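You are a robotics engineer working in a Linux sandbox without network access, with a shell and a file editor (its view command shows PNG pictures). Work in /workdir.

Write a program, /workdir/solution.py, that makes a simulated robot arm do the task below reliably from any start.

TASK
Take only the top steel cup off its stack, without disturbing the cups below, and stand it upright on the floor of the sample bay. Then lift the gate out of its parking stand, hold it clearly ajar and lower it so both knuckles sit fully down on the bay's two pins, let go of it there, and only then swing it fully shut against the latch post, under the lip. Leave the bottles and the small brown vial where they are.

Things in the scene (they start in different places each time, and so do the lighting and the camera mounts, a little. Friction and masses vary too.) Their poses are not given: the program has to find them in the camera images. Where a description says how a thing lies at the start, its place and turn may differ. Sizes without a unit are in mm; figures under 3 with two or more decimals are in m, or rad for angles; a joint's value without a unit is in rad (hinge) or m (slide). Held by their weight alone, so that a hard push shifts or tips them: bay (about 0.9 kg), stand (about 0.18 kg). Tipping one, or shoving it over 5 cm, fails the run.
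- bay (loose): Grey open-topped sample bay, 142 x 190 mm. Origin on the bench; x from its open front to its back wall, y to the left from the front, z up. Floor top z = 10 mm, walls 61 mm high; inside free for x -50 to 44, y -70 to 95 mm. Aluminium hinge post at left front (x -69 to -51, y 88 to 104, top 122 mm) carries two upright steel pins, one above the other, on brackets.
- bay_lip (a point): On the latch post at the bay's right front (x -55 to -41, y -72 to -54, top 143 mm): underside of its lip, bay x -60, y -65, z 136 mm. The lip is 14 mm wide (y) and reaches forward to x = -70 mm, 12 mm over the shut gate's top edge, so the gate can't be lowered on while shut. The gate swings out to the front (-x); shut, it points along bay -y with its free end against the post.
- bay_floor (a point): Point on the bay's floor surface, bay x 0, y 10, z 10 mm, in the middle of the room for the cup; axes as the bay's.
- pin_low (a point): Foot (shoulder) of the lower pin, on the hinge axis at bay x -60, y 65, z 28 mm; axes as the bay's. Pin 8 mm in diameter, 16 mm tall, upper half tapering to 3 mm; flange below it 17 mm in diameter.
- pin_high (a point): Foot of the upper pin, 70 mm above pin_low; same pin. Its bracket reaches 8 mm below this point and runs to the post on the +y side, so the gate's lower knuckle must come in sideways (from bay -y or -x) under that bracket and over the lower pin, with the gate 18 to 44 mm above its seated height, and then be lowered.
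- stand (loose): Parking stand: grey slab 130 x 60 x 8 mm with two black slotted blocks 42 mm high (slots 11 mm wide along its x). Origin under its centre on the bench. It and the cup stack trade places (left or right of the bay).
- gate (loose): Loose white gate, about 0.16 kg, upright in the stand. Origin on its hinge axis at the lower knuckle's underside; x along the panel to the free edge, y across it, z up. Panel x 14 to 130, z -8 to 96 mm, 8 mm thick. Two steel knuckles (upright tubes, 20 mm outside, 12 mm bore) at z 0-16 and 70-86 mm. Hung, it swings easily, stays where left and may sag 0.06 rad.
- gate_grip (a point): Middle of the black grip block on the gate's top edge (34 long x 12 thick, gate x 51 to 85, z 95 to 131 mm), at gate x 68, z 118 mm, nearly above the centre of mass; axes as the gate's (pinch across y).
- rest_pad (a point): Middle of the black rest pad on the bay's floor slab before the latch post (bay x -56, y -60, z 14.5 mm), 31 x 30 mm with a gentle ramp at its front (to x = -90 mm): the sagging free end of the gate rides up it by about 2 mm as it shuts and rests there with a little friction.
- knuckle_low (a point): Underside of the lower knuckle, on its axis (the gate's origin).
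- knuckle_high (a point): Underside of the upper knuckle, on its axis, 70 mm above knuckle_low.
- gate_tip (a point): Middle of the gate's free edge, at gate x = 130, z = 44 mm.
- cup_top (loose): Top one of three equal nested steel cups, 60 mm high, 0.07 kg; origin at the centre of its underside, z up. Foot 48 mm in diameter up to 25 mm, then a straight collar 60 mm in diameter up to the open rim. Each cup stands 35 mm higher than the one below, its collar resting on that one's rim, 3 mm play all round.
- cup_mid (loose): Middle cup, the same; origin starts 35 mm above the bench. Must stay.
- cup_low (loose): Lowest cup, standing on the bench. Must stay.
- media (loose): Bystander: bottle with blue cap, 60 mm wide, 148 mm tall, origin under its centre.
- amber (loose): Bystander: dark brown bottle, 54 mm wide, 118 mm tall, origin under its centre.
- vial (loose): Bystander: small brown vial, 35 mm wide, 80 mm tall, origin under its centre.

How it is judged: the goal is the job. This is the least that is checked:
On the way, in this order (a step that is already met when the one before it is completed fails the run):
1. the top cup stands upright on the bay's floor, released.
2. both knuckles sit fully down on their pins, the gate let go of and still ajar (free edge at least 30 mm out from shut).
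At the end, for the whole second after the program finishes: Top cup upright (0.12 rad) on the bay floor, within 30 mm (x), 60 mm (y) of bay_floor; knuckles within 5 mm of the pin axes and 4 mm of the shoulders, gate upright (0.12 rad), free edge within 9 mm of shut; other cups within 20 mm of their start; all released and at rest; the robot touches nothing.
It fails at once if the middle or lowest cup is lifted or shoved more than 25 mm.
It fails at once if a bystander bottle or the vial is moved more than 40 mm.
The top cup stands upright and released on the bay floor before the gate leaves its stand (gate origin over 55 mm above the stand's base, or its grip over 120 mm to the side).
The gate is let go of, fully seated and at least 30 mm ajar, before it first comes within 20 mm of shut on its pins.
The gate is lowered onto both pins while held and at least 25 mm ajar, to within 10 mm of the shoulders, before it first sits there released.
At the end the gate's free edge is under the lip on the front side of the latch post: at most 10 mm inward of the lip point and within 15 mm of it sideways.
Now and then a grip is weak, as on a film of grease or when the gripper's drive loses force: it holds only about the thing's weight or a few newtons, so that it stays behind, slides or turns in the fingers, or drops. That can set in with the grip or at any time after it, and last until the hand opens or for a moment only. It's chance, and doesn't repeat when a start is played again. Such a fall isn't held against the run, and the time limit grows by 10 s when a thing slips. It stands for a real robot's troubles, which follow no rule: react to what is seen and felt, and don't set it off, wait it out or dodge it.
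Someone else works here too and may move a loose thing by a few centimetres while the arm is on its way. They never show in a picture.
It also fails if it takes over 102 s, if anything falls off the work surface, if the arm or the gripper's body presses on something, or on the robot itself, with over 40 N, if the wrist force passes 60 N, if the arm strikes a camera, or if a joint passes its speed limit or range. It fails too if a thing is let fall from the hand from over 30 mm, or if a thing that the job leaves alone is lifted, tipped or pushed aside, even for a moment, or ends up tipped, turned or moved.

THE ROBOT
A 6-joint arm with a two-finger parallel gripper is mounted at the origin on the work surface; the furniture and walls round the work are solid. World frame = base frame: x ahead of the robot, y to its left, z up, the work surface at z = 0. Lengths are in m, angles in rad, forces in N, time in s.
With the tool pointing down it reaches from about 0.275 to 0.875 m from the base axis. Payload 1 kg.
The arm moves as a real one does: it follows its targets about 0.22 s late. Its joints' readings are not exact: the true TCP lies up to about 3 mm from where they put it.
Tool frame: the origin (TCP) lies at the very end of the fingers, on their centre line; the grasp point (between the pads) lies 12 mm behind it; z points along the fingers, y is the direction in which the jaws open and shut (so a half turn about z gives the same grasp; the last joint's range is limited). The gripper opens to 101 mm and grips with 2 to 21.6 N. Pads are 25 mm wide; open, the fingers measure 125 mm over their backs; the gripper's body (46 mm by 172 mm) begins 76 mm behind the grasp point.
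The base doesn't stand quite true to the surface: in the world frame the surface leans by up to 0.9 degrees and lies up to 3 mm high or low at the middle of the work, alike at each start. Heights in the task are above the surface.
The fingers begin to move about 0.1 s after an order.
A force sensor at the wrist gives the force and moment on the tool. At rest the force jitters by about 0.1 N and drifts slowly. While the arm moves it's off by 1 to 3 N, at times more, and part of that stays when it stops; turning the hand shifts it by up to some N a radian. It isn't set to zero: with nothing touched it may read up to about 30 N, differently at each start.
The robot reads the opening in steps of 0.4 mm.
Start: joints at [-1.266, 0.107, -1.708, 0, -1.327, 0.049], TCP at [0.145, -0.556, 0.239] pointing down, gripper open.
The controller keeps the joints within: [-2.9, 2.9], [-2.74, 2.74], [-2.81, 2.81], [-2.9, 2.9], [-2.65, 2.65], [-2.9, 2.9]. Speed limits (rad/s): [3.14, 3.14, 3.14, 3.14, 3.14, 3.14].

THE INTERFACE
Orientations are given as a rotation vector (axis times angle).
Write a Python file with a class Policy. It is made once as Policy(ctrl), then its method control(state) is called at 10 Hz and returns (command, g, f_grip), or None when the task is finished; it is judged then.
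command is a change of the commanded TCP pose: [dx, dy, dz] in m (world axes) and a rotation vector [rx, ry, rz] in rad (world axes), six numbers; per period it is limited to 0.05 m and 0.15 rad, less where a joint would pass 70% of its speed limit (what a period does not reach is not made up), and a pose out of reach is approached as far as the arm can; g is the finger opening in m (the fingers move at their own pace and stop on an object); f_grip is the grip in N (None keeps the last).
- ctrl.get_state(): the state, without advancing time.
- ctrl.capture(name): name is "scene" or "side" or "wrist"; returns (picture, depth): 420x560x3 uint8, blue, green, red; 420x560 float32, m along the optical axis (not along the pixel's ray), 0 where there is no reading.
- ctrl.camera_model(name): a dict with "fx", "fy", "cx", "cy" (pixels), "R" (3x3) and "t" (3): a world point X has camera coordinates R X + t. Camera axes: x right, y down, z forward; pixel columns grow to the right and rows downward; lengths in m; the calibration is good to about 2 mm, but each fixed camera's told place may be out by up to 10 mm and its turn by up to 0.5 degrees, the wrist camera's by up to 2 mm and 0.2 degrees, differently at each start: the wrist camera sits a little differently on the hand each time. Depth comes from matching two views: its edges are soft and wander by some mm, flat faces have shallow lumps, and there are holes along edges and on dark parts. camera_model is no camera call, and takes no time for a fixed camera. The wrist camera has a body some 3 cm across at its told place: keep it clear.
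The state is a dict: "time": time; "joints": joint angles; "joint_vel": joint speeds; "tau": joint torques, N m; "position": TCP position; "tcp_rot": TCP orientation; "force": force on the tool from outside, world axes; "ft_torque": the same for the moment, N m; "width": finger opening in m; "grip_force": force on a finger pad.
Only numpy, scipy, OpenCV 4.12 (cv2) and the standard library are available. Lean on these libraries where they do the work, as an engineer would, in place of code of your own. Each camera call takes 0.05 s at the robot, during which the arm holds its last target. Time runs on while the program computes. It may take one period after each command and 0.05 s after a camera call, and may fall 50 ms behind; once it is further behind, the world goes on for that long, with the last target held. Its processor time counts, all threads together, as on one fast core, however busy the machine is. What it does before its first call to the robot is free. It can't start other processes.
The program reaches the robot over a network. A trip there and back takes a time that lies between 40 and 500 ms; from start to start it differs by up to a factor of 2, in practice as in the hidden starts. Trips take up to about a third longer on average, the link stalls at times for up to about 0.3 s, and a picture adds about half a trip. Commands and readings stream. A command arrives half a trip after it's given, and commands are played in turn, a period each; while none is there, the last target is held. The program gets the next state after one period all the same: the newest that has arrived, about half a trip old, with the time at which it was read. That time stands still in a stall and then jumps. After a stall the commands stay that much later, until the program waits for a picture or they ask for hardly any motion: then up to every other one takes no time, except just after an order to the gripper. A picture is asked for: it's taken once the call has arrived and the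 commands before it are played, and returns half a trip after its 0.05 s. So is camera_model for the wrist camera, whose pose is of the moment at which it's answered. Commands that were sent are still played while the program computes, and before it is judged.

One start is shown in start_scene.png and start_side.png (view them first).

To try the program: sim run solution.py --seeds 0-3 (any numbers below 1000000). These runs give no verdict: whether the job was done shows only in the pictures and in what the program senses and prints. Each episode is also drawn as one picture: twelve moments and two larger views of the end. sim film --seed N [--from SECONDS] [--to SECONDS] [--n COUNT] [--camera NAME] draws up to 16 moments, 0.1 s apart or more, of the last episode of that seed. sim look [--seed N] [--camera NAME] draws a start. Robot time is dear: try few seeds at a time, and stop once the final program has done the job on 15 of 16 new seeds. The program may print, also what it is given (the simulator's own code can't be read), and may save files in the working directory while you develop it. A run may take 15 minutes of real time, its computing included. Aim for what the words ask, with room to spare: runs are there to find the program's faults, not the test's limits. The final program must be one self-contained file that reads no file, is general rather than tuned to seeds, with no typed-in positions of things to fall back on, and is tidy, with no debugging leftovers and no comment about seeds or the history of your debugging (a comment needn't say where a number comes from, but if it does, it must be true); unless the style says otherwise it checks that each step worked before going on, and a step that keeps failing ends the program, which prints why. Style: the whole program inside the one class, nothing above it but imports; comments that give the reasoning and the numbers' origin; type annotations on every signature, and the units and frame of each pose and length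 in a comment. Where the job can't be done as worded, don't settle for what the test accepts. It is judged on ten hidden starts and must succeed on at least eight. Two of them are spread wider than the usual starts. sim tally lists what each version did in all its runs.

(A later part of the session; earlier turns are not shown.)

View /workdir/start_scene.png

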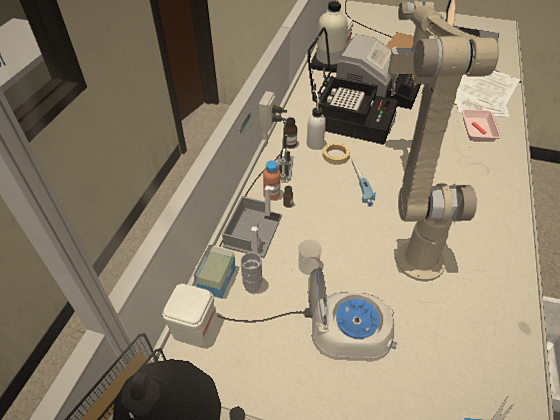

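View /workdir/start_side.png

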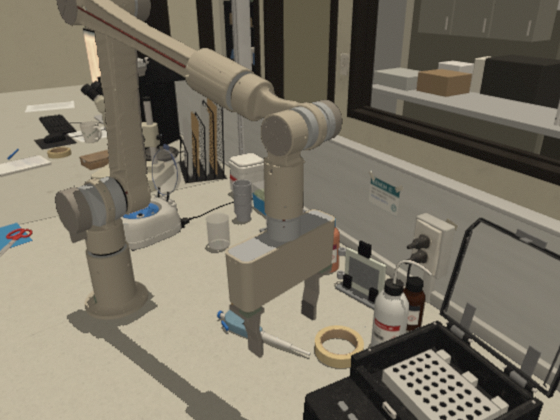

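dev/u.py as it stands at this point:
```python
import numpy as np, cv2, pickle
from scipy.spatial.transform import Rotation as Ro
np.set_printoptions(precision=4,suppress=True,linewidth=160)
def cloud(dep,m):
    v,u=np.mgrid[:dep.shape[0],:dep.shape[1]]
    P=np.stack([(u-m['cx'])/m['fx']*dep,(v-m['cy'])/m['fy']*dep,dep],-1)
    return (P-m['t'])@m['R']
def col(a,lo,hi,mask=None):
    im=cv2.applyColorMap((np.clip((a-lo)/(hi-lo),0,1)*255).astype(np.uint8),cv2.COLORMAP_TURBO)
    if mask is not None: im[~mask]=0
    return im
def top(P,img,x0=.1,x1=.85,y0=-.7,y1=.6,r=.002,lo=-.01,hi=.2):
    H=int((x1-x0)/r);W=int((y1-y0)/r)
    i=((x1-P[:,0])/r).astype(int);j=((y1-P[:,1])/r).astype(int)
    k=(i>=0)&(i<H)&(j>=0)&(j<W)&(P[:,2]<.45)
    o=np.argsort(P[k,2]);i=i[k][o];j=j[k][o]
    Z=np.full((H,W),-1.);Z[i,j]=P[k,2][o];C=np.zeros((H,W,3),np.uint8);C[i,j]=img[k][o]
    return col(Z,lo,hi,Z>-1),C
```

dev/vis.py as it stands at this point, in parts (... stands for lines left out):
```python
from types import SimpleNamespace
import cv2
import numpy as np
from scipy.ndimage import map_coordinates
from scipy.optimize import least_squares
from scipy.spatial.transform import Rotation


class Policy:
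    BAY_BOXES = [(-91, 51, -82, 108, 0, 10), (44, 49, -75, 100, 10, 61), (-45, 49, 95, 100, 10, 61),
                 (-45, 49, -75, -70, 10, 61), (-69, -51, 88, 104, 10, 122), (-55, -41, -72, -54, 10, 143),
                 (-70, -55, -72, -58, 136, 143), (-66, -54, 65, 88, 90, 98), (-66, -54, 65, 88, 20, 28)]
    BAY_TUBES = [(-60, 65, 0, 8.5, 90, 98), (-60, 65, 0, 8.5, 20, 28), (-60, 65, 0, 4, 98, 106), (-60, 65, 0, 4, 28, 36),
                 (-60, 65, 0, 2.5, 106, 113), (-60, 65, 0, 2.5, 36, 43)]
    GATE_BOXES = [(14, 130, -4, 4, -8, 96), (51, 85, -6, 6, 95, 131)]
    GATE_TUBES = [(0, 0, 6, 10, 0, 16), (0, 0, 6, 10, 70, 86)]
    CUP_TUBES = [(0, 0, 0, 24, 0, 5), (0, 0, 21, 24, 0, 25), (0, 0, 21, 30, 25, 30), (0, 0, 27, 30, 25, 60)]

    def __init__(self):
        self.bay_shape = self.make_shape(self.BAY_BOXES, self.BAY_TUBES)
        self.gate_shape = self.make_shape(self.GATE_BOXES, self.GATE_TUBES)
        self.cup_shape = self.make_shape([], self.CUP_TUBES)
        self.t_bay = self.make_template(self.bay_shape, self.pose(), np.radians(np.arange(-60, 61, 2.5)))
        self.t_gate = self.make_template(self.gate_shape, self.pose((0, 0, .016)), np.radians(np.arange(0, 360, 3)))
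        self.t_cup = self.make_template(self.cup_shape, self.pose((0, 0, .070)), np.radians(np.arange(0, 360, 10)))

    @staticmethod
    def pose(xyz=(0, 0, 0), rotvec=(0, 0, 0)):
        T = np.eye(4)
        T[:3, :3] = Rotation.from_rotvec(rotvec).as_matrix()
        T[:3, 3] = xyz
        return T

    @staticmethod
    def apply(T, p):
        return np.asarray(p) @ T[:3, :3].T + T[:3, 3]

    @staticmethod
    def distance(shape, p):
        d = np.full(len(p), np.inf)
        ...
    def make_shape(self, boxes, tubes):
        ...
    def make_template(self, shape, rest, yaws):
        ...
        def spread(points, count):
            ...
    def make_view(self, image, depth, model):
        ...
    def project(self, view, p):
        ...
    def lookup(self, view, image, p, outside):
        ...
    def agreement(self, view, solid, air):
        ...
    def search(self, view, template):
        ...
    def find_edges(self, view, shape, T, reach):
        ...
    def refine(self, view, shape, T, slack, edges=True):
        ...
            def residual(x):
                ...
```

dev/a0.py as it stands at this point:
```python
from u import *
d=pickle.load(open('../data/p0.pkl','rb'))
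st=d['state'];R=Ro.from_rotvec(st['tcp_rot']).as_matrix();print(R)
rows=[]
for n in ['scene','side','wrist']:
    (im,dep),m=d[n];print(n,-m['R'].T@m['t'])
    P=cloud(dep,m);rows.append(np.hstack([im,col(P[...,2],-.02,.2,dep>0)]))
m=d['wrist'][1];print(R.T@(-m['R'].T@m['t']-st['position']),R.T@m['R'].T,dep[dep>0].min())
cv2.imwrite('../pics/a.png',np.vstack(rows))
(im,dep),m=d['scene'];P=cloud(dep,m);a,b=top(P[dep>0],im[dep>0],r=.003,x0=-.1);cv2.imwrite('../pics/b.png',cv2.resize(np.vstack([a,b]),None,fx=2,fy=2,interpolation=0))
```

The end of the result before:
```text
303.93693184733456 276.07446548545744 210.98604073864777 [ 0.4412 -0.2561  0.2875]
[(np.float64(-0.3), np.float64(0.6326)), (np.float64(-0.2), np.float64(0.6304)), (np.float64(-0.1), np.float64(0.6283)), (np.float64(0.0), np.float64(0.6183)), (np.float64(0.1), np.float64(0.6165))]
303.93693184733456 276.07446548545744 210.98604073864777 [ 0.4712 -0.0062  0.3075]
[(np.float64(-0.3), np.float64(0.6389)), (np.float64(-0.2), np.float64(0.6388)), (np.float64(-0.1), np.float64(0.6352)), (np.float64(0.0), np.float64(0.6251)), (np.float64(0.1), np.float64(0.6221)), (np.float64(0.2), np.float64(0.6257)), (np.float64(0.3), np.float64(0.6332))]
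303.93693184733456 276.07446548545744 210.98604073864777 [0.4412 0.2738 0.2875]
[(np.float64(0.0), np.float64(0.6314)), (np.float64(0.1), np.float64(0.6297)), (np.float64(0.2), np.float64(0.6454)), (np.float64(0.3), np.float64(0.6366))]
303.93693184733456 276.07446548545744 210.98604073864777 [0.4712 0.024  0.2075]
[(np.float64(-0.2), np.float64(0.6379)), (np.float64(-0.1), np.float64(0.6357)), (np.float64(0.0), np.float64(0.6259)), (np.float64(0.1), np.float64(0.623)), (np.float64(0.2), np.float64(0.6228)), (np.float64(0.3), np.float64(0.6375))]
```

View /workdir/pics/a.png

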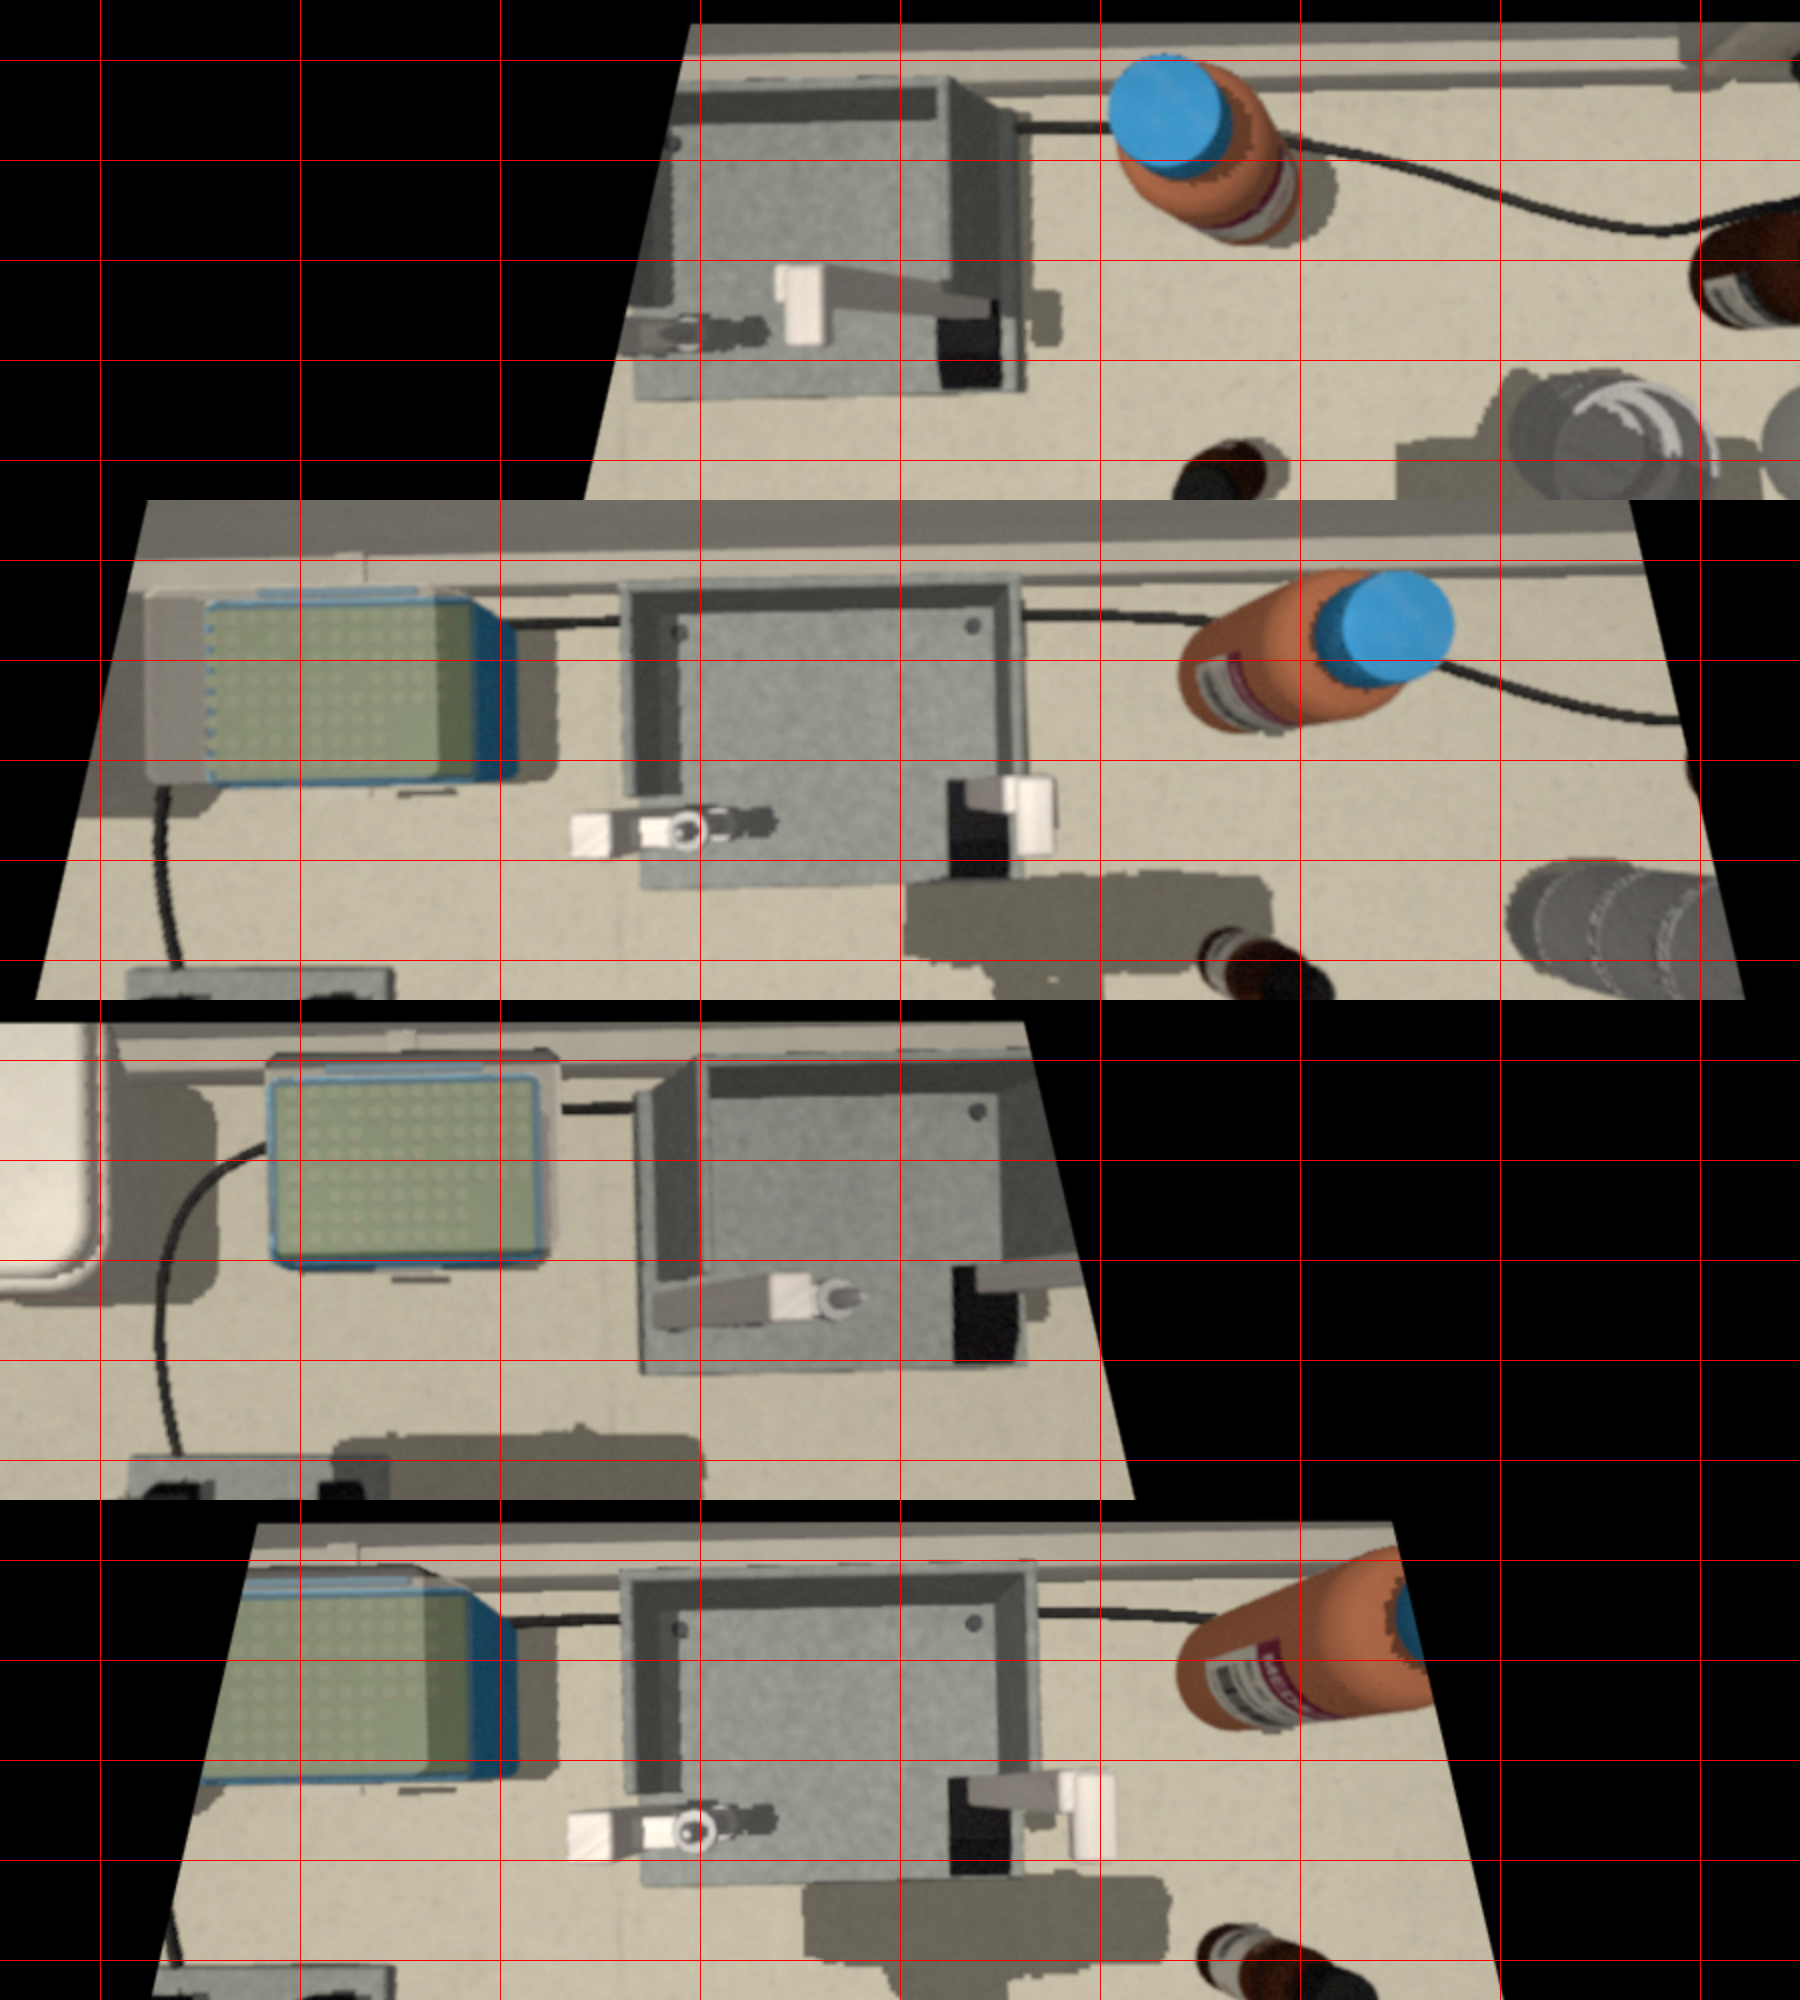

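```bash
cd /workdir; python3 - <<'E'
s=open('dev/vis.py').read()
head,rest=s.split('    def __init__(self):\n')
init,vis=rest.split('    @staticmethod\n    def pose',1)
head=head.replace('import Rotation','import Rotation, Slerp')
head+='''    HAND_BOXES = [(-13, 13, 38, 64, -400, 0), (-13, 13, -64, -38, -400, 0), (-14, 14, -88, 88, -400, -68),
                  (-23, 23, -86, 86, -400, -88), (0, 86, -36, 0, -400, -130)]
    GRIP = 21.6
'''
init=init.replace('self.t_bay','self.bay_model').replace('self.t_gate','self.gate_model').replace('self.t_cup','self.stack_model')
init='    def __init__(self, ctrl):\n'+init+'''        self.hand_shape = self.make_shape(self.HAND_BOXES, [])
        self.hinge_shape = self.make_shape([self.BAY_BOXES[i] for i in (4, 7, 8)], self.BAY_TUBES)
        self.cup_in_bay_model = self.make_template(self.cup_shape, self.pose((0, 0, .010)), np.radians(np.arange(0, 360, 10)))
        self.ctrl = ctrl
        self.state = None
        self.target = None
        self.opening = .101
        self.script = self.run()

    def control(self, state):
        self.state = state
        try:
            return next(self.script, None)
        except RuntimeError as reason:
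            print("Giving up:", reason)
            return None

    def say(self, *a):
        print(f"{self.state['time']:.1f}", *a)

    def tcp(self):
        return self.pose(self.state["position"], self.state["tcp_rot"])

    def down(self, xyz, yaw):
        return self.pose(xyz, (0, 0, yaw)) @ self.pose(rotvec=(np.pi, 0, 0))

    def raised(self, T, dz):
        return self.pose((0, 0, dz)) @ T

    def at_height(self, T, z):
        return self.raised(T, z - T[2, 3])

    @staticmethod
    def yaw(T):
        return float(np.arctan2(T[1, 0], T[0, 0]))

    @staticmethod
    def gap(A, B):
        return float(np.linalg.norm(A[:3, 3] - B[:3, 3]))

    def step(self, T):
        turn = Rotation.from_matrix(T[:3, :3] @ self.target[:3, :3].T).as_rotvec()
        command = np.r_[T[:3, 3] - self.target[:3, 3], turn]
        self.target = T
        return command, self.opening, self.GRIP

    def wait(self, periods):
        for _ in range(periods):
            yield self.step(self.target)

    def travel(self, *poses, speed=.3, stop=None):
        path = [self.target, *poses]
        yaws = np.array([self.yaw(T) for T in path])
        lean = np.array([Rotation.from_matrix(self.down((0, 0, 0), y)[:3, :3].T @ T[:3, :3]).as_rotvec() for y, T in zip(yaws, path)])
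        knots = np.c_[[T[:3, 3] for T in path], yaws, lean]
        moves = np.diff(knots, axis=0)
        times = np.r_[0, np.cumsum(np.maximum(np.linalg.norm(moves[:, :3], axis=1) / speed, np.linalg.norm(moves[:, 3:], axis=1) / 1.25) + 1e-3)]
        ticks = np.linspace(0, times[-1], int(times[-1] / .1) + 2)
        track = np.stack([np.interp(ticks, times, k) for k in knots.T], 1)
        ease = np.array([1, 2, 2, 1]) / 6 if speed > .1 else np.ones(2) / 2
        for q in knots[0] + np.cumsum(np.stack([np.convolve(d, ease) for d in np.diff(track, axis=0).T], 1), 0):
            yield self.step(self.down(q[:3], q[3]) @ self.pose(rotvec=q[4:]))
            if stop and stop():
                return False
        return True

    def settle(self):
        yield from self.wait(2)
        for _ in range(20):
            if self.gap(self.tcp(), self.target) < .0015 and abs(self.state["joint_vel"]).max() < .03:
                return
            yield self.step(self.target)

    def fingers(self, opening):
        self.opening = opening
        yield from self.wait(3)
        for _ in range(30):
            yield self.step(self.target)
            if abs(self.state["width"] - opening) < .002 or (opening == 0 and self.state["grip_force"] > .8 * self.GRIP):
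                return

    def look(self):
        yield from self.settle()
        image, depth = self.ctrl.capture("wrist")
        self.state = self.ctrl.get_state()
        if not hasattr(self, "mount"):
            m = self.ctrl.camera_model("wrist")
            self.state = self.ctrl.get_state()
            self.lens = m
            self.mount = np.linalg.inv(self.pose(m["t"], Rotation.from_matrix(m["R"]).as_rotvec()) @ self.tcp())
            self.target = self.tcp()
        C = np.linalg.inv(self.tcp() @ self.mount)
        view = self.make_view(image, depth, dict(self.lens, R=C[:3, :3], t=C[:3, 3]))
        view.tcp = self.tcp()
        return view

    def obstacles(self, view):
        p = view.points[view.sound & (view.height > .015)].astype(float)
        p = p[np.unique(np.rint(p / .005).astype(np.int64) @ (1, 1 << 20, 1 << 40), return_index=True)[1]]
        q = self.apply(np.linalg.inv(view.tcp), p)
        return p[~((abs(q[:, 0]) < .04) & (abs(q[:, 1]) < .1) & (q[:, 2] < .012))]

    def clearance(self, shape, T, points):
        q = self.apply(np.linalg.inv(T), points)
        q = q[((q > shape.lo - .04) & (q < shape.hi + .04)).all(1)]
        d = np.sort(np.r_[self.distance(shape, q), [.04] * 3])
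        return float(d[2])

    def locate(self, view, model, slack, need=.45):
        T, score = self.search(view, model)
        if score < need:
            return None, score
        return self.refine(view, model.shape, T, slack), score

    UPRIGHT = np.array([.02, .02, .02, .001, .001, .1])
    LEANING = np.array([.02, .02, .02, .05, .01, .1])
    LOOSE = np.array([.02, .02, .02, .1, .1, .1])
    PINCHED = np.array([.02, .004, .02, .003, .1, .02])

    def survey(self):
        best = {}
        clouds = []
        for x, y, z in ((.44, -.27, .28), (.47, 0, .29), (.44, .29, .28)):
            goal = self.down((x, y, z), 0)
            yield from self.travel(self.at_height(self.target, .28), goal, speed=.35)
            view = yield from self.look()
            clouds.append(self.obstacles(view))
            for name, model, slack in (("bay", self.bay_model, self.UPRIGHT), ("gate", self.gate_model, self.LEANING), ("cup", self.stack_model, self.UPRIGHT)):
                T, score = self.locate(view, model, slack)
                if T is not None and score > best.get(name, (0,))[0]:
                    best[name] = score, T
        if len(best) < 3:
            raise RuntimeError(f"found only {list(best)}")
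        self.bay, self.gate, self.cup = (best[n][1] for n in ("bay", "gate", "cup"))
        self.wall = np.percentile(clouds[1][(clouds[1][:, 2] > .1) & (abs(clouds[1][:, 1]) < .1), 0], 85)
        y, z = np.mgrid[-.6:.6:.008, .1:.32:.02].reshape(2, -1)
        self.clutter = np.vstack(clouds + [np.c_[np.full(len(y), self.wall), y, z]])
        self.say({n: (round(s, 2), T[:3, 3].round(3), round(self.yaw(T), 2)) for n, (s, T) in best.items()}, self.wall)

    def around(self, T, radius=.22):
        return self.clutter[np.linalg.norm(self.clutter[:, :2] - T[:2, 3], axis=1) < radius]

    def plan_cup_place(self, held):
        points = self.around(self.bay)
        points = points[self.distance(self.bay_shape, self.apply(np.linalg.inv(self.bay), points)) > .015]
        points = np.vstack([points, self.apply(self.bay, self.bay_shape.edge)])
        options = []
        for x in (-.008, -.003):
            for y in (.01, .02):
                spot = self.apply(self.bay, (x, y, .010))
                for turn in (-2.8, -2.6, -.3, 0, .3, 2.6, 2.8):
                    T = self.down(spot + (0, 0, .036), np.arctan2(spot[1], spot[0]) + turn)
                    options.append((min(self.clearance(self.hand_shape, T, points), .02) - .02 * np.hypot(x, y - .01) - .001 * abs(self.yaw(T) - self.yaw(self.target)), (x, y, .010), self.yaw(T)))
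        return max(options)

    def move_cup(self):
        room, spot, place_yaw = self.plan_cup_place(None)
        points = self.around(self.cup)
        points = points[np.linalg.norm(points[:, :2] - self.cup[:2, 3], axis=1) > .045]
        bearing = np.arctan2(self.cup[1, 3], self.cup[0, 3])
        grasp = lambda yaw: self.down(self.cup[:3, 3] + (0, 0, .036), yaw)
        yaws = [y for y in bearing + np.linspace(-2.7, 2.7, 37) if abs(y) < 3]
        yaw = max(yaws, key=lambda y: min(self.clearance(self.hand_shape, grasp(y), points), .035) - .001 * abs(y - place_yaw / 2))
        self.say("cup plan", room, spot, place_yaw, yaw, self.clearance(self.hand_shape, grasp(yaw), points))
        self.opening = .101
        yield from self.travel(self.at_height(grasp(yaw), .26), self.raised(grasp(yaw), .05), speed=.35)
        for _ in range(3):
            view = yield from self.look()
            T, score = self.locate(view, self.stack_model, self.UPRIGHT)
            if T is None:
                raise RuntimeError("cup lost")
            shift = self.gap(T, self.cup)
            self.say("cup", score, shift)
            self.cup = T
            yield from self.travel(self.raised(grasp(yaw), .04), speed=.15)
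            if shift < .01:
                break
        yield from self.travel(grasp(yaw), speed=.1)
        yield from self.wait(2)
        yield from self.fingers(0)
        held = np.linalg.inv(self.tcp()) @ self.cup
        self.say("gripped", self.state["width"], self.state["grip_force"])
        yield from self.travel(self.raised(self.target, .015), speed=.06)
        view = yield from self.look()
        held2 = np.linalg.inv(view.tcp) @ self.refine(view, self.cup_shape, view.tcp @ held, self.LOOSE)
        self.say("held", held[:3, 3], held2[:3, 3], held2[:3, 2], self.state["width"])
        held = held2
        yield from self.travel(self.raised(self.target, .02), speed=.08)
        over = self.down((*self.apply(self.bay, spot)[:2], .21), place_yaw)
        before = over.copy()
        before[0, 3] = min(over[0, 3], self.wall - .13)
        yield from self.travel(self.at_height(self.target, .21), before, over)
        view = yield from self.look()
        T, score = self.locate(view, self.bay_model, self.UPRIGHT, .3)
        self.say("bay", score, self.gap(T, self.bay))
        self.bay = T
        held = np.linalg.inv(view.tcp) @ self.refine(view, self.cup_shape, view.tcp @ held, self.LOOSE)
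        self.say("held", held[:3, 3], held[:3, 2], self.state["width"])
        room, spot, place_yaw = self.plan_cup_place(None)
        self.say("place", room, spot, place_yaw)
        goal = self.down((0, 0, 0), place_yaw)
        goal[:3, 3] = self.apply(self.bay, spot) - goal[:3, :3] @ held[:3, 3]
        yield from self.travel(self.at_height(goal, .2), self.raised(goal, .012), speed=.15)
        yield from self.travel(goal, speed=.03)
        yield from self.settle()
        yield from self.fingers(.08)
        yield from self.travel(self.at_height(self.target, .2), speed=.2)
        self.opening = .101
        view = yield from self.look()
        T, score = self.locate(view, self.cup_in_bay_model, self.UPRIGHT)
        self.say("placed", score, None if T is None else (np.linalg.inv(self.bay) @ T)[:3, 3])
        yield from self.travel(self.at_height(before, .25))

    def straightened(self, gate, bench):
        T = bench @ self.pose(rotvec=(0, 0, self.yaw(gate)))
        T[:3, 3] = self.apply(gate, (0, 0, .009)) - .009 * T[:3, 2]
        return T

    def hung(self, ajar):
        return self.bay @ self.pose((-.06, .065, .028), (0, 0, -np.pi / 2 - ajar))

    def on_bay(self, gate):
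        G = np.linalg.inv(self.bay) @ gate
        return (self.apply(G, [(0, 0, 0), (0, 0, .07), (.13, 0, .044)]) - [(-.06, .065, .028), (-.06, .065, .098), (-.06, -.065, .072)])

    def hang_gate(self):
        grip = self.pose((.068, 0, .100), (0, np.pi, 0))
        self.opening = .06
        hover = self.raised(self.down(self.apply(self.gate, grip[:3, 3]), self.yaw(self.gate @ grip)), .055)
        yield from self.travel(self.at_height(hover, .25), hover, speed=.35)
        for _ in range(3):
            view = yield from self.look()
            T, score = self.locate(view, self.gate_model, self.LEANING, .3)
            if T is None:
                raise RuntimeError("gate lost")
            shift = self.gap(T, self.gate)
            self.gate = T
            upright = self.straightened(T, view.bench)
            self.say("gate", score, shift, T[:3, 2])
            yield from self.travel(self.raised(upright @ grip, .045), speed=.15)
            if shift < .01:
                break
        yield from self.travel(upright @ grip, speed=.1)
        yield from self.wait(2)
        yield from self.fingers(0)
        self.say("gripped", self.state["width"], self.state["grip_force"])
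        held = np.linalg.inv(grip)
        def measure(view):
            h = np.linalg.inv(view.tcp) @ self.refine(view, self.gate_shape, view.tcp @ held, self.PINCHED)
            d = grip @ h
            self.say("held", (d[:3, 3] * 1e3).round(1), np.degrees(Rotation.from_matrix(d[:3, :3]).as_rotvec()).round(2), self.state["width"])
            return h
        yield from self.travel(self.raised(self.target, .015), speed=.06)
        view = yield from self.look()
        held = measure(view)
        yield from self.travel(self.raised(self.target, .03), speed=.08)
        ajar = np.radians(32)
        hand = lambda out, up: self.pose(self.bay[:3, :3] @ (-out, 0, up)) @ self.hung(ajar) @ np.linalg.inv(held)
        yield from self.travel(self.at_height(self.target, .275), self.at_height(hand(.03, .03), .275))
        view = yield from self.look()
        held = measure(view)
        T, score = self.locate(view, self.bay_model, self.UPRIGHT, .3)
        self.say("bay", score, self.gap(T, self.bay))
        self.bay = T
        self.say("room", self.clearance(self.gate_shape, hand(.03, .03) @ held, self.clutter), self.clearance(self.gate_shape, hand(0, 0) @ held, self.clutter[self.distance(self.bay_shape, self.apply(np.linalg.inv(self.bay), self.clutter)) > .015]))
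        yield from self.travel(self.at_height(hand(.03, .03), .26), hand(.03, .03), speed=.15)
        for k in range(2):
            view = yield from self.look()
            held = measure(view)
            T = self.refine(view, self.bay_shape, self.bay, self.UPRIGHT)
            H = self.refine(view, self.hinge_shape, T, np.array([.01, .01, .01, .001, .001, .003]))
            self.say("bay", (T[:3, 3] - self.bay[:3, 3]) * 1e3, (self.apply(H, (-.06, .065, .098)) - self.apply(T, (-.06, .065, .098))) * 1e3)
            self.bay = H
            self.say("knuckles", (self.on_bay(view.tcp @ held) * 1e3).round(1).tolist())
            yield from self.travel(hand(0, .03 if k == 0 else .02), speed=.06)
        yield from self.settle()
        f0 = self.state["force"]
        ok = yield from self.travel(hand(0, 0.0005), speed=.02, stop=lambda: (self.state["force"] - f0)[2] > 6)
        yield from self.settle()
        self.say("lowered", ok, self.state["force"] - f0)
        view = yield from self.look()
        held = measure(view)
        self.say("knuckles", (self.on_bay(view.tcp @ held) * 1e3).round(1).tolist())
        yield from self.fingers(.05)
        yield from self.wait(3)
        view = yield from self.look()
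        self.gate = self.refine(view, self.gate_shape, view.tcp @ held, self.LOOSE)
        self.bay = self.refine(view, self.bay_shape, self.bay, self.UPRIGHT)
        self.say("released", (self.on_bay(self.gate) * 1e3).round(1).tolist())
        push = self.pose((.070, .019, .100), (0, np.pi, 0))
        yield from self.travel(self.hung(ajar) @ push, speed=.04)
        yield from self.travel(*[self.hung(a) @ push for a in np.linspace(ajar, 0, 8)], speed=.035)
        for k in range(4):
            view = yield from self.look()
            g = self.refine(view, self.gate_shape, self.hung(0), self.LOOSE)
            b = self.refine(view, self.bay_shape, self.bay, self.UPRIGHT)
            self.say("shut", (self.on_bay(g) * 1e3).round(1).tolist(), (b[:3, 3] - self.bay[:3, 3]) * 1e3, self.state["force"] - f0)
            if k < 3:
                yield from self.travel(self.target @ self.pose((0, .0012, 0)), speed=.02)
        yield from self.travel(self.target @ self.pose((0, -.012, 0)), speed=.05)
        yield from self.travel(self.raised(self.target, .06), self.raised(self.target, .1) @ self.pose((-.06, -.02, 0)), speed=.15)
        self.opening = .101
        view = yield from self.look()
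        self.bay = self.refine(view, self.bay_shape, self.bay, self.UPRIGHT)
        g = self.refine(view, self.gate_shape, self.hung(0), self.LOOSE)
        self.say("end", (self.on_bay(g) * 1e3).round(1).tolist())

    def run(self):
        self.target = self.tcp()
        yield from self.survey()
        yield from self.move_cup()
        yield from self.hang_gate()

'''
open('solution.py','w').write(head+init+'    @staticmethod\n    def pose'+vis)
E
cat > dev/wrap.txt <<'E'


import pickle as _pk, os as _os, time as _t
np.set_printoptions(precision=4, suppress=True, linewidth=200, legacy='1.25')
_Base = Policy
class Policy(_Base):
    def __init__(self, ctrl):
        self._log=[]; self._pics=[]; self._fits=[]
        super().__init__(ctrl)
    def control(self, state):
        try:
            r = super().control(state)
        except Exception:
            import traceback; print(traceback.format_exc()); r=None
        self._log.append((state, self.target.copy(), self.opening))
        if r is None or (state['time']>99 and len(self._log)%20==0): self._dump()
        return r
    def _dump(self):
        if not hasattr(self,'_name'):
            self._name=f"{int(_t.time()*100)%10**7}"; print('log',self._name)
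        _pk.dump((self._log,self._pics,self._fits),open(f'/workdir/data/r{self._name}.pkl','wb'))
    def look(self,*a,**k):
        v = yield from super().look(*a,**k)
        self._pics.append(dict(image=v.image,depth=v.depth,tcp=v.tcp,mount=self.mount,lens=self.lens,state=self.state))
        return v
    def refine(self, view, shape, T, *a, **k):
        R = super().refine(view, shape, T, *a, **k)
        self._fits.append((len(self._pics)-1, shape.edge, T, R))
        return R
E
cat > dev/go.sh <<'E'
#!/bin/bash
cd /workdir; cat solution.py dev/wrap.txt $2 > dev/run.py; sim run dev/run.py --seeds $1
E
chmod +x dev/go.sh; dev/go.sh 0
```

```text
seed 0: ran (51.19 s, 1.78 s of it while the program computed)
  peaks (forces smoothed over 0.04 s; joint_speed as a share of its limit): {'wrist_N': 3.0, 'joint_speed': 0.52}
  printed:
    8.5 {'bay': (0.83, array([ 0.581,  0.024, -0.   ]), 0.02), 'cup': (0.83, array([ 0.465, -0.33 ,  0.068]), -1.22), 'gate': (0.83, array([0.429, 0.391, 0.018]), -1.54)} 0.6534924685955048
    8.5 cup plan 0.003682802130662033 (-0.003, 0.01, 0.01) -2.7417342918029455 -1.3677539394071967 0.04
    12.0 cup 0.9166666666666666 0.0015837451398640733
    13.8 gripped 0.058436999999999996 21.583915839437395
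    14.8 held [-0.0001  0.0001  0.0363] [ 0.0005 -0.0006  0.0359] [-0.0122 -0.0001 -0.9999] 0.058436999999999996
    17.9 bay 0.7291666666666667 0.0060807576714725885
    17.9 held [ 0.0004 -0.0006  0.0358] [-0.0103 -0.0022 -0.9999] 0.058436999999999996
    17.9 place 0.0071088867153466665 (-0.003, 0.01, 0.01) -2.748891069248648
    23.0 placed 0.9166666666666666 [-0.0052  0.0076  0.0094]
    29.0 gate 0.8125 0.009549871075957828 [ 0.072  -0.0016  0.9974]
    30.9 gripped 0.011996999999999999 20.98216339003646
    32.0 held [ 0.3 -3.2 -0.3] [-0.39 -0.12  1.15] 0.011996999999999999
    35.1 held [-0.6 -2.1 -0. ] [-0.4   0.22  0.22] 0.011996999999999999
    35.1 bay 0.6875 0.00488510406770174
    35.1 room 0.02224668037999166 0.04
    37.0 held [-0.1 -0.7 -0.3] [ 0.07 -0.08  0.01] 0.011996999999999999
    37.0 bay [ 0.6017  0.8017 -0.5158] [-2.6072 -0.8229 -0.0931]
    37.0 knuckles [[-26.8, -1.2, 31.0], [-27.0, -0.6, 31.0], [-96.1, 19.1, 31.8]]
    38.4 held [-0.3 -0.6 -0.2] [ 0.14  0.1  -0.  ] 0.011996999999999999
    38.4 bay [-1.4261  0.2445  0.5595] [ 0.6274 -1.1786  0.1021]
    38.4 knuckles [[1.6, 0.8, 29.5], [-0.5, 0.7, 29.5], [-68.3, 20.3, 27.2]]
    40.6 lowered True [ 1.9454 -0.1976  0.1029]
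    41.0 held [-2.1 -3.6  0.1] [0.18 0.47 2.62] 0.011996999999999999
    41.0 knuckles [[-1.5, 3.0, 1.0], [-1.8, 2.6, 1.0], [-65.4, 19.5, 0.1]]
    42.3 released [[-1.0, 7.3, 0.2], [-1.1, 1.5, -0.1], [-68.2, 22.7, -9.4]]
    45.1 shut [[13.0, 4.7, -0.0], [3.8, 2.2, -0.7], [9.0, 3.2, -4.8]] [ 0.552  -1.6228 -0.0269] [ 3.7278 -4.4169  1.3048]
    45.9 shut [[9.4, 3.7, -0.9], [2.3, 1.7, -1.3], [8.4, 2.5, -4.4]] [ 0.8265 -1.6066  0.1285] [ 4.186  -4.5436  1.5934]
    46.6 shut [[11.2, 4.7, -0.6], [3.2, 2.5, -1.1], [11.3, 3.4, -4.5]] [ 0.6522 -1.7373 -0.0788] [ 3.5713 -4.0435  1.8648]
    47.2 shut [[2.6, 5.0, -0.7], [2.6, 2.5, -0.8], [-1.6, 3.5, -5.4]] [ 0.5676 -1.7768 -0.0475] [ 3.7979 -4.1438  1.4503]
    49.7 end [[0.5, 5.9, 0.0], [1.4, 2.7, -0.1], [-4.3, 4.1, -6.0]]
    log 2616020
seed 0 drawn, picture: /workdir/pics/film_5_0.png
1 run
```

View /workdir/pics/film_5_0.png

```bash
cd /workdir/dev; cat > show.py <<'E'
from u import *
import sys
log,pics,fits=pickle.load(open(f'../data/r{sys.argv[1]}.pkl','rb'))
idx=[int(a) for a in sys.argv[2].split(',')] if len(sys.argv)>2 and sys.argv[2]!='all' else range(len(pics))
z=float(sys.argv[3]) if len(sys.argv)>3 else 1
crop=[int(a) for a in sys.argv[4].split(',')] if len(sys.argv)>4 else (0,0,560,420)
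out=[]
for i in idx:
    p=pics[i];o=cv2.resize(cv2.convertScaleAbs(p['image'],alpha=1.5),None,fx=z,fy=z,interpolation=2);m=p['lens'];C=np.linalg.inv(p['tcp']@p['mount'])
    for k,(j,e,T0,T) in enumerate([f for f in fits if f[0]==i%len(pics)]):
        M=C@T;c=e@M[:3,:3].T+M[:3,3];uv=c[:,:2]/c[:,2:]*[m['fx'],m['fy']]+[m['cx'],m['cy']]
        for q in uv: cv2.circle(o,tuple(np.rint((q+.5)*z-.5).astype(int).tolist()),1 if z>1.5 else 0,[(0,0,255),(255,0,0),(0,200,0)][k%3],-1)
    o=o[int(crop[1]*z):int(crop[3]*z),int(crop[0]*z):int(crop[2]*z)].copy()
    cv2.putText(o,f"{i} t={p['state']['time']:.1f}",(5,20),0,.6,(0,255,255),2);out.append(o)
n=max(1,min(len(out),int(2300//out[0].shape[1])))
while len(out)%n: out.append(out[0]*0)
cv2.imwrite('../pics/a.png',np.vstack([np.hstack(out[i:i+n]) for i in range(0,len(out),n)]))
E
python3 show.py 2616020 7,8,9,10,11,12,13,14,18 2.4 130,40,440,380
```

View /workdir/pics/a.png

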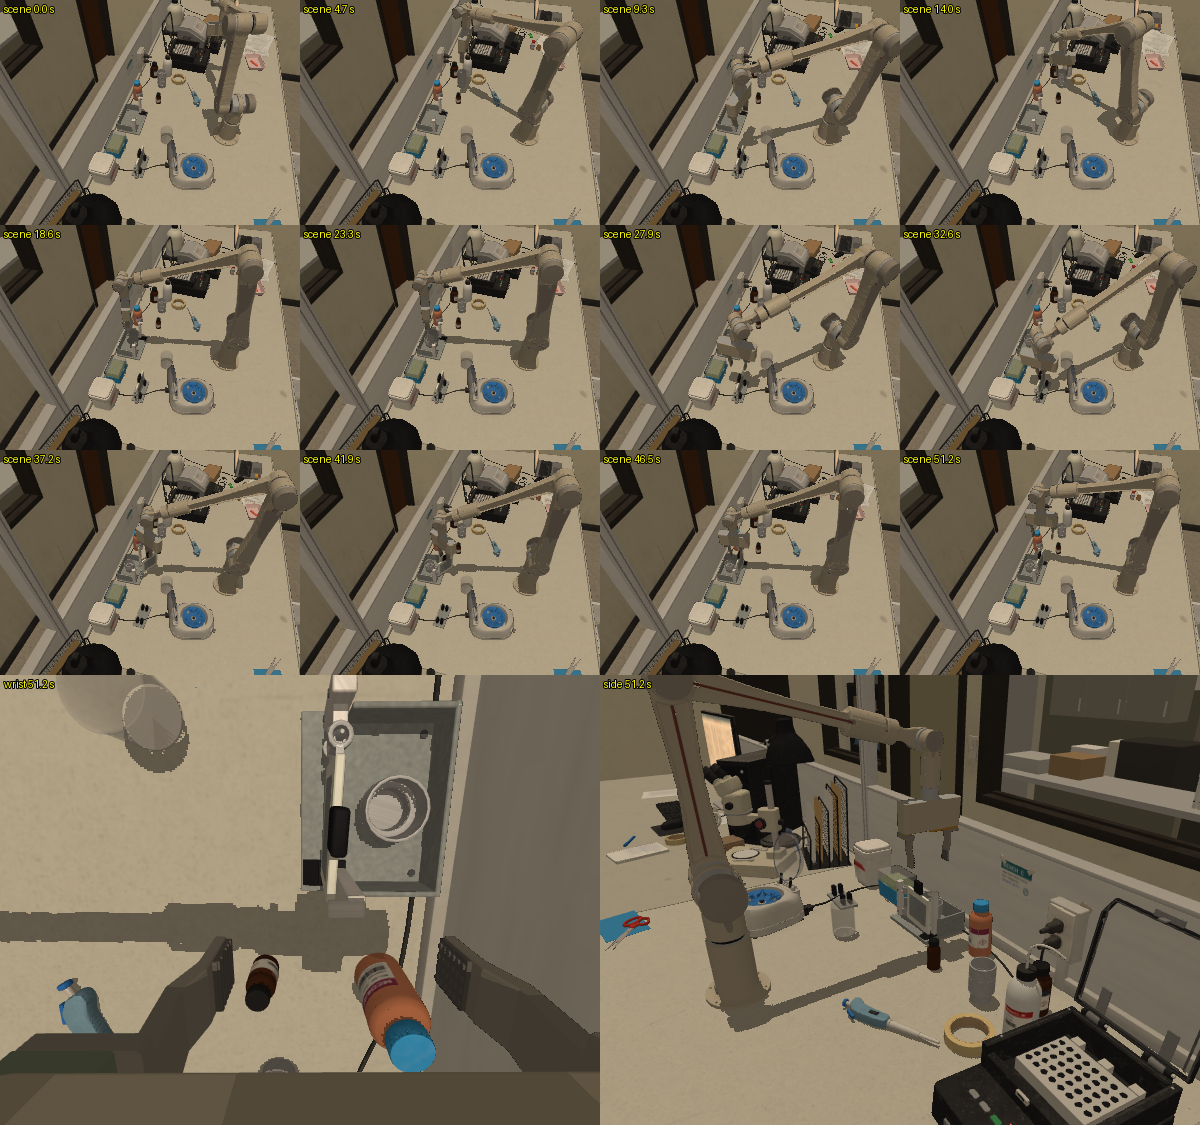

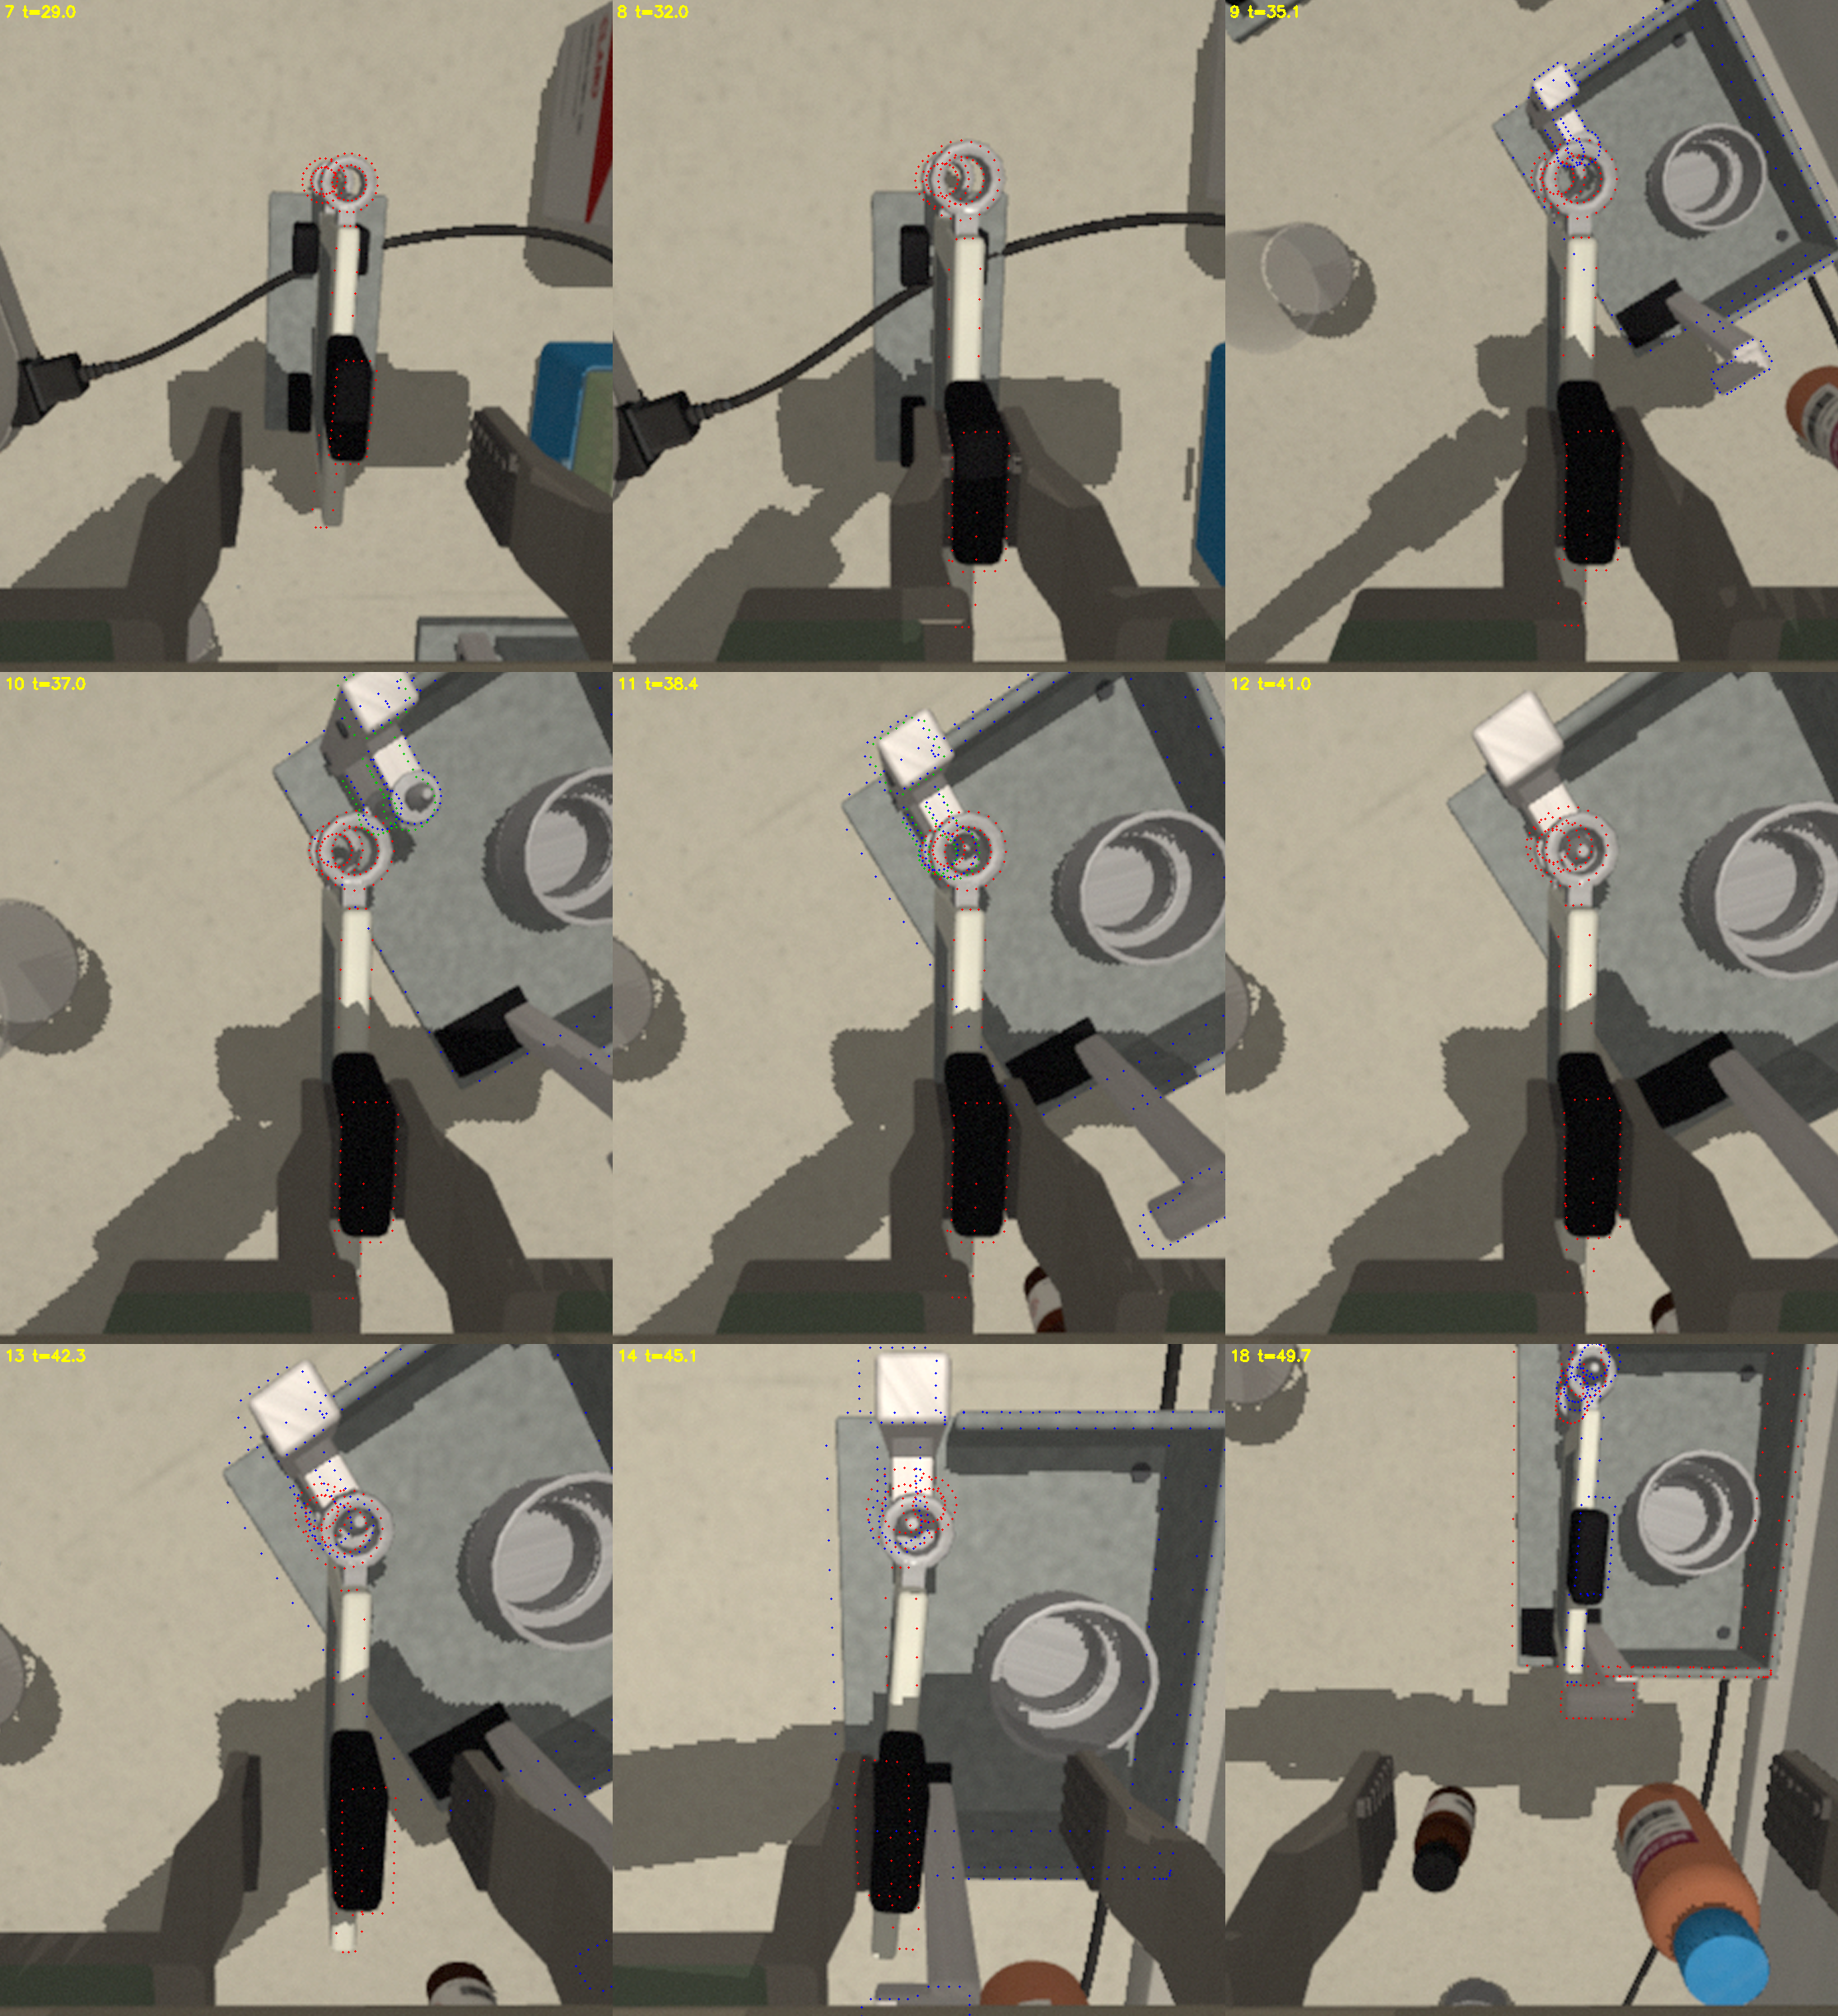

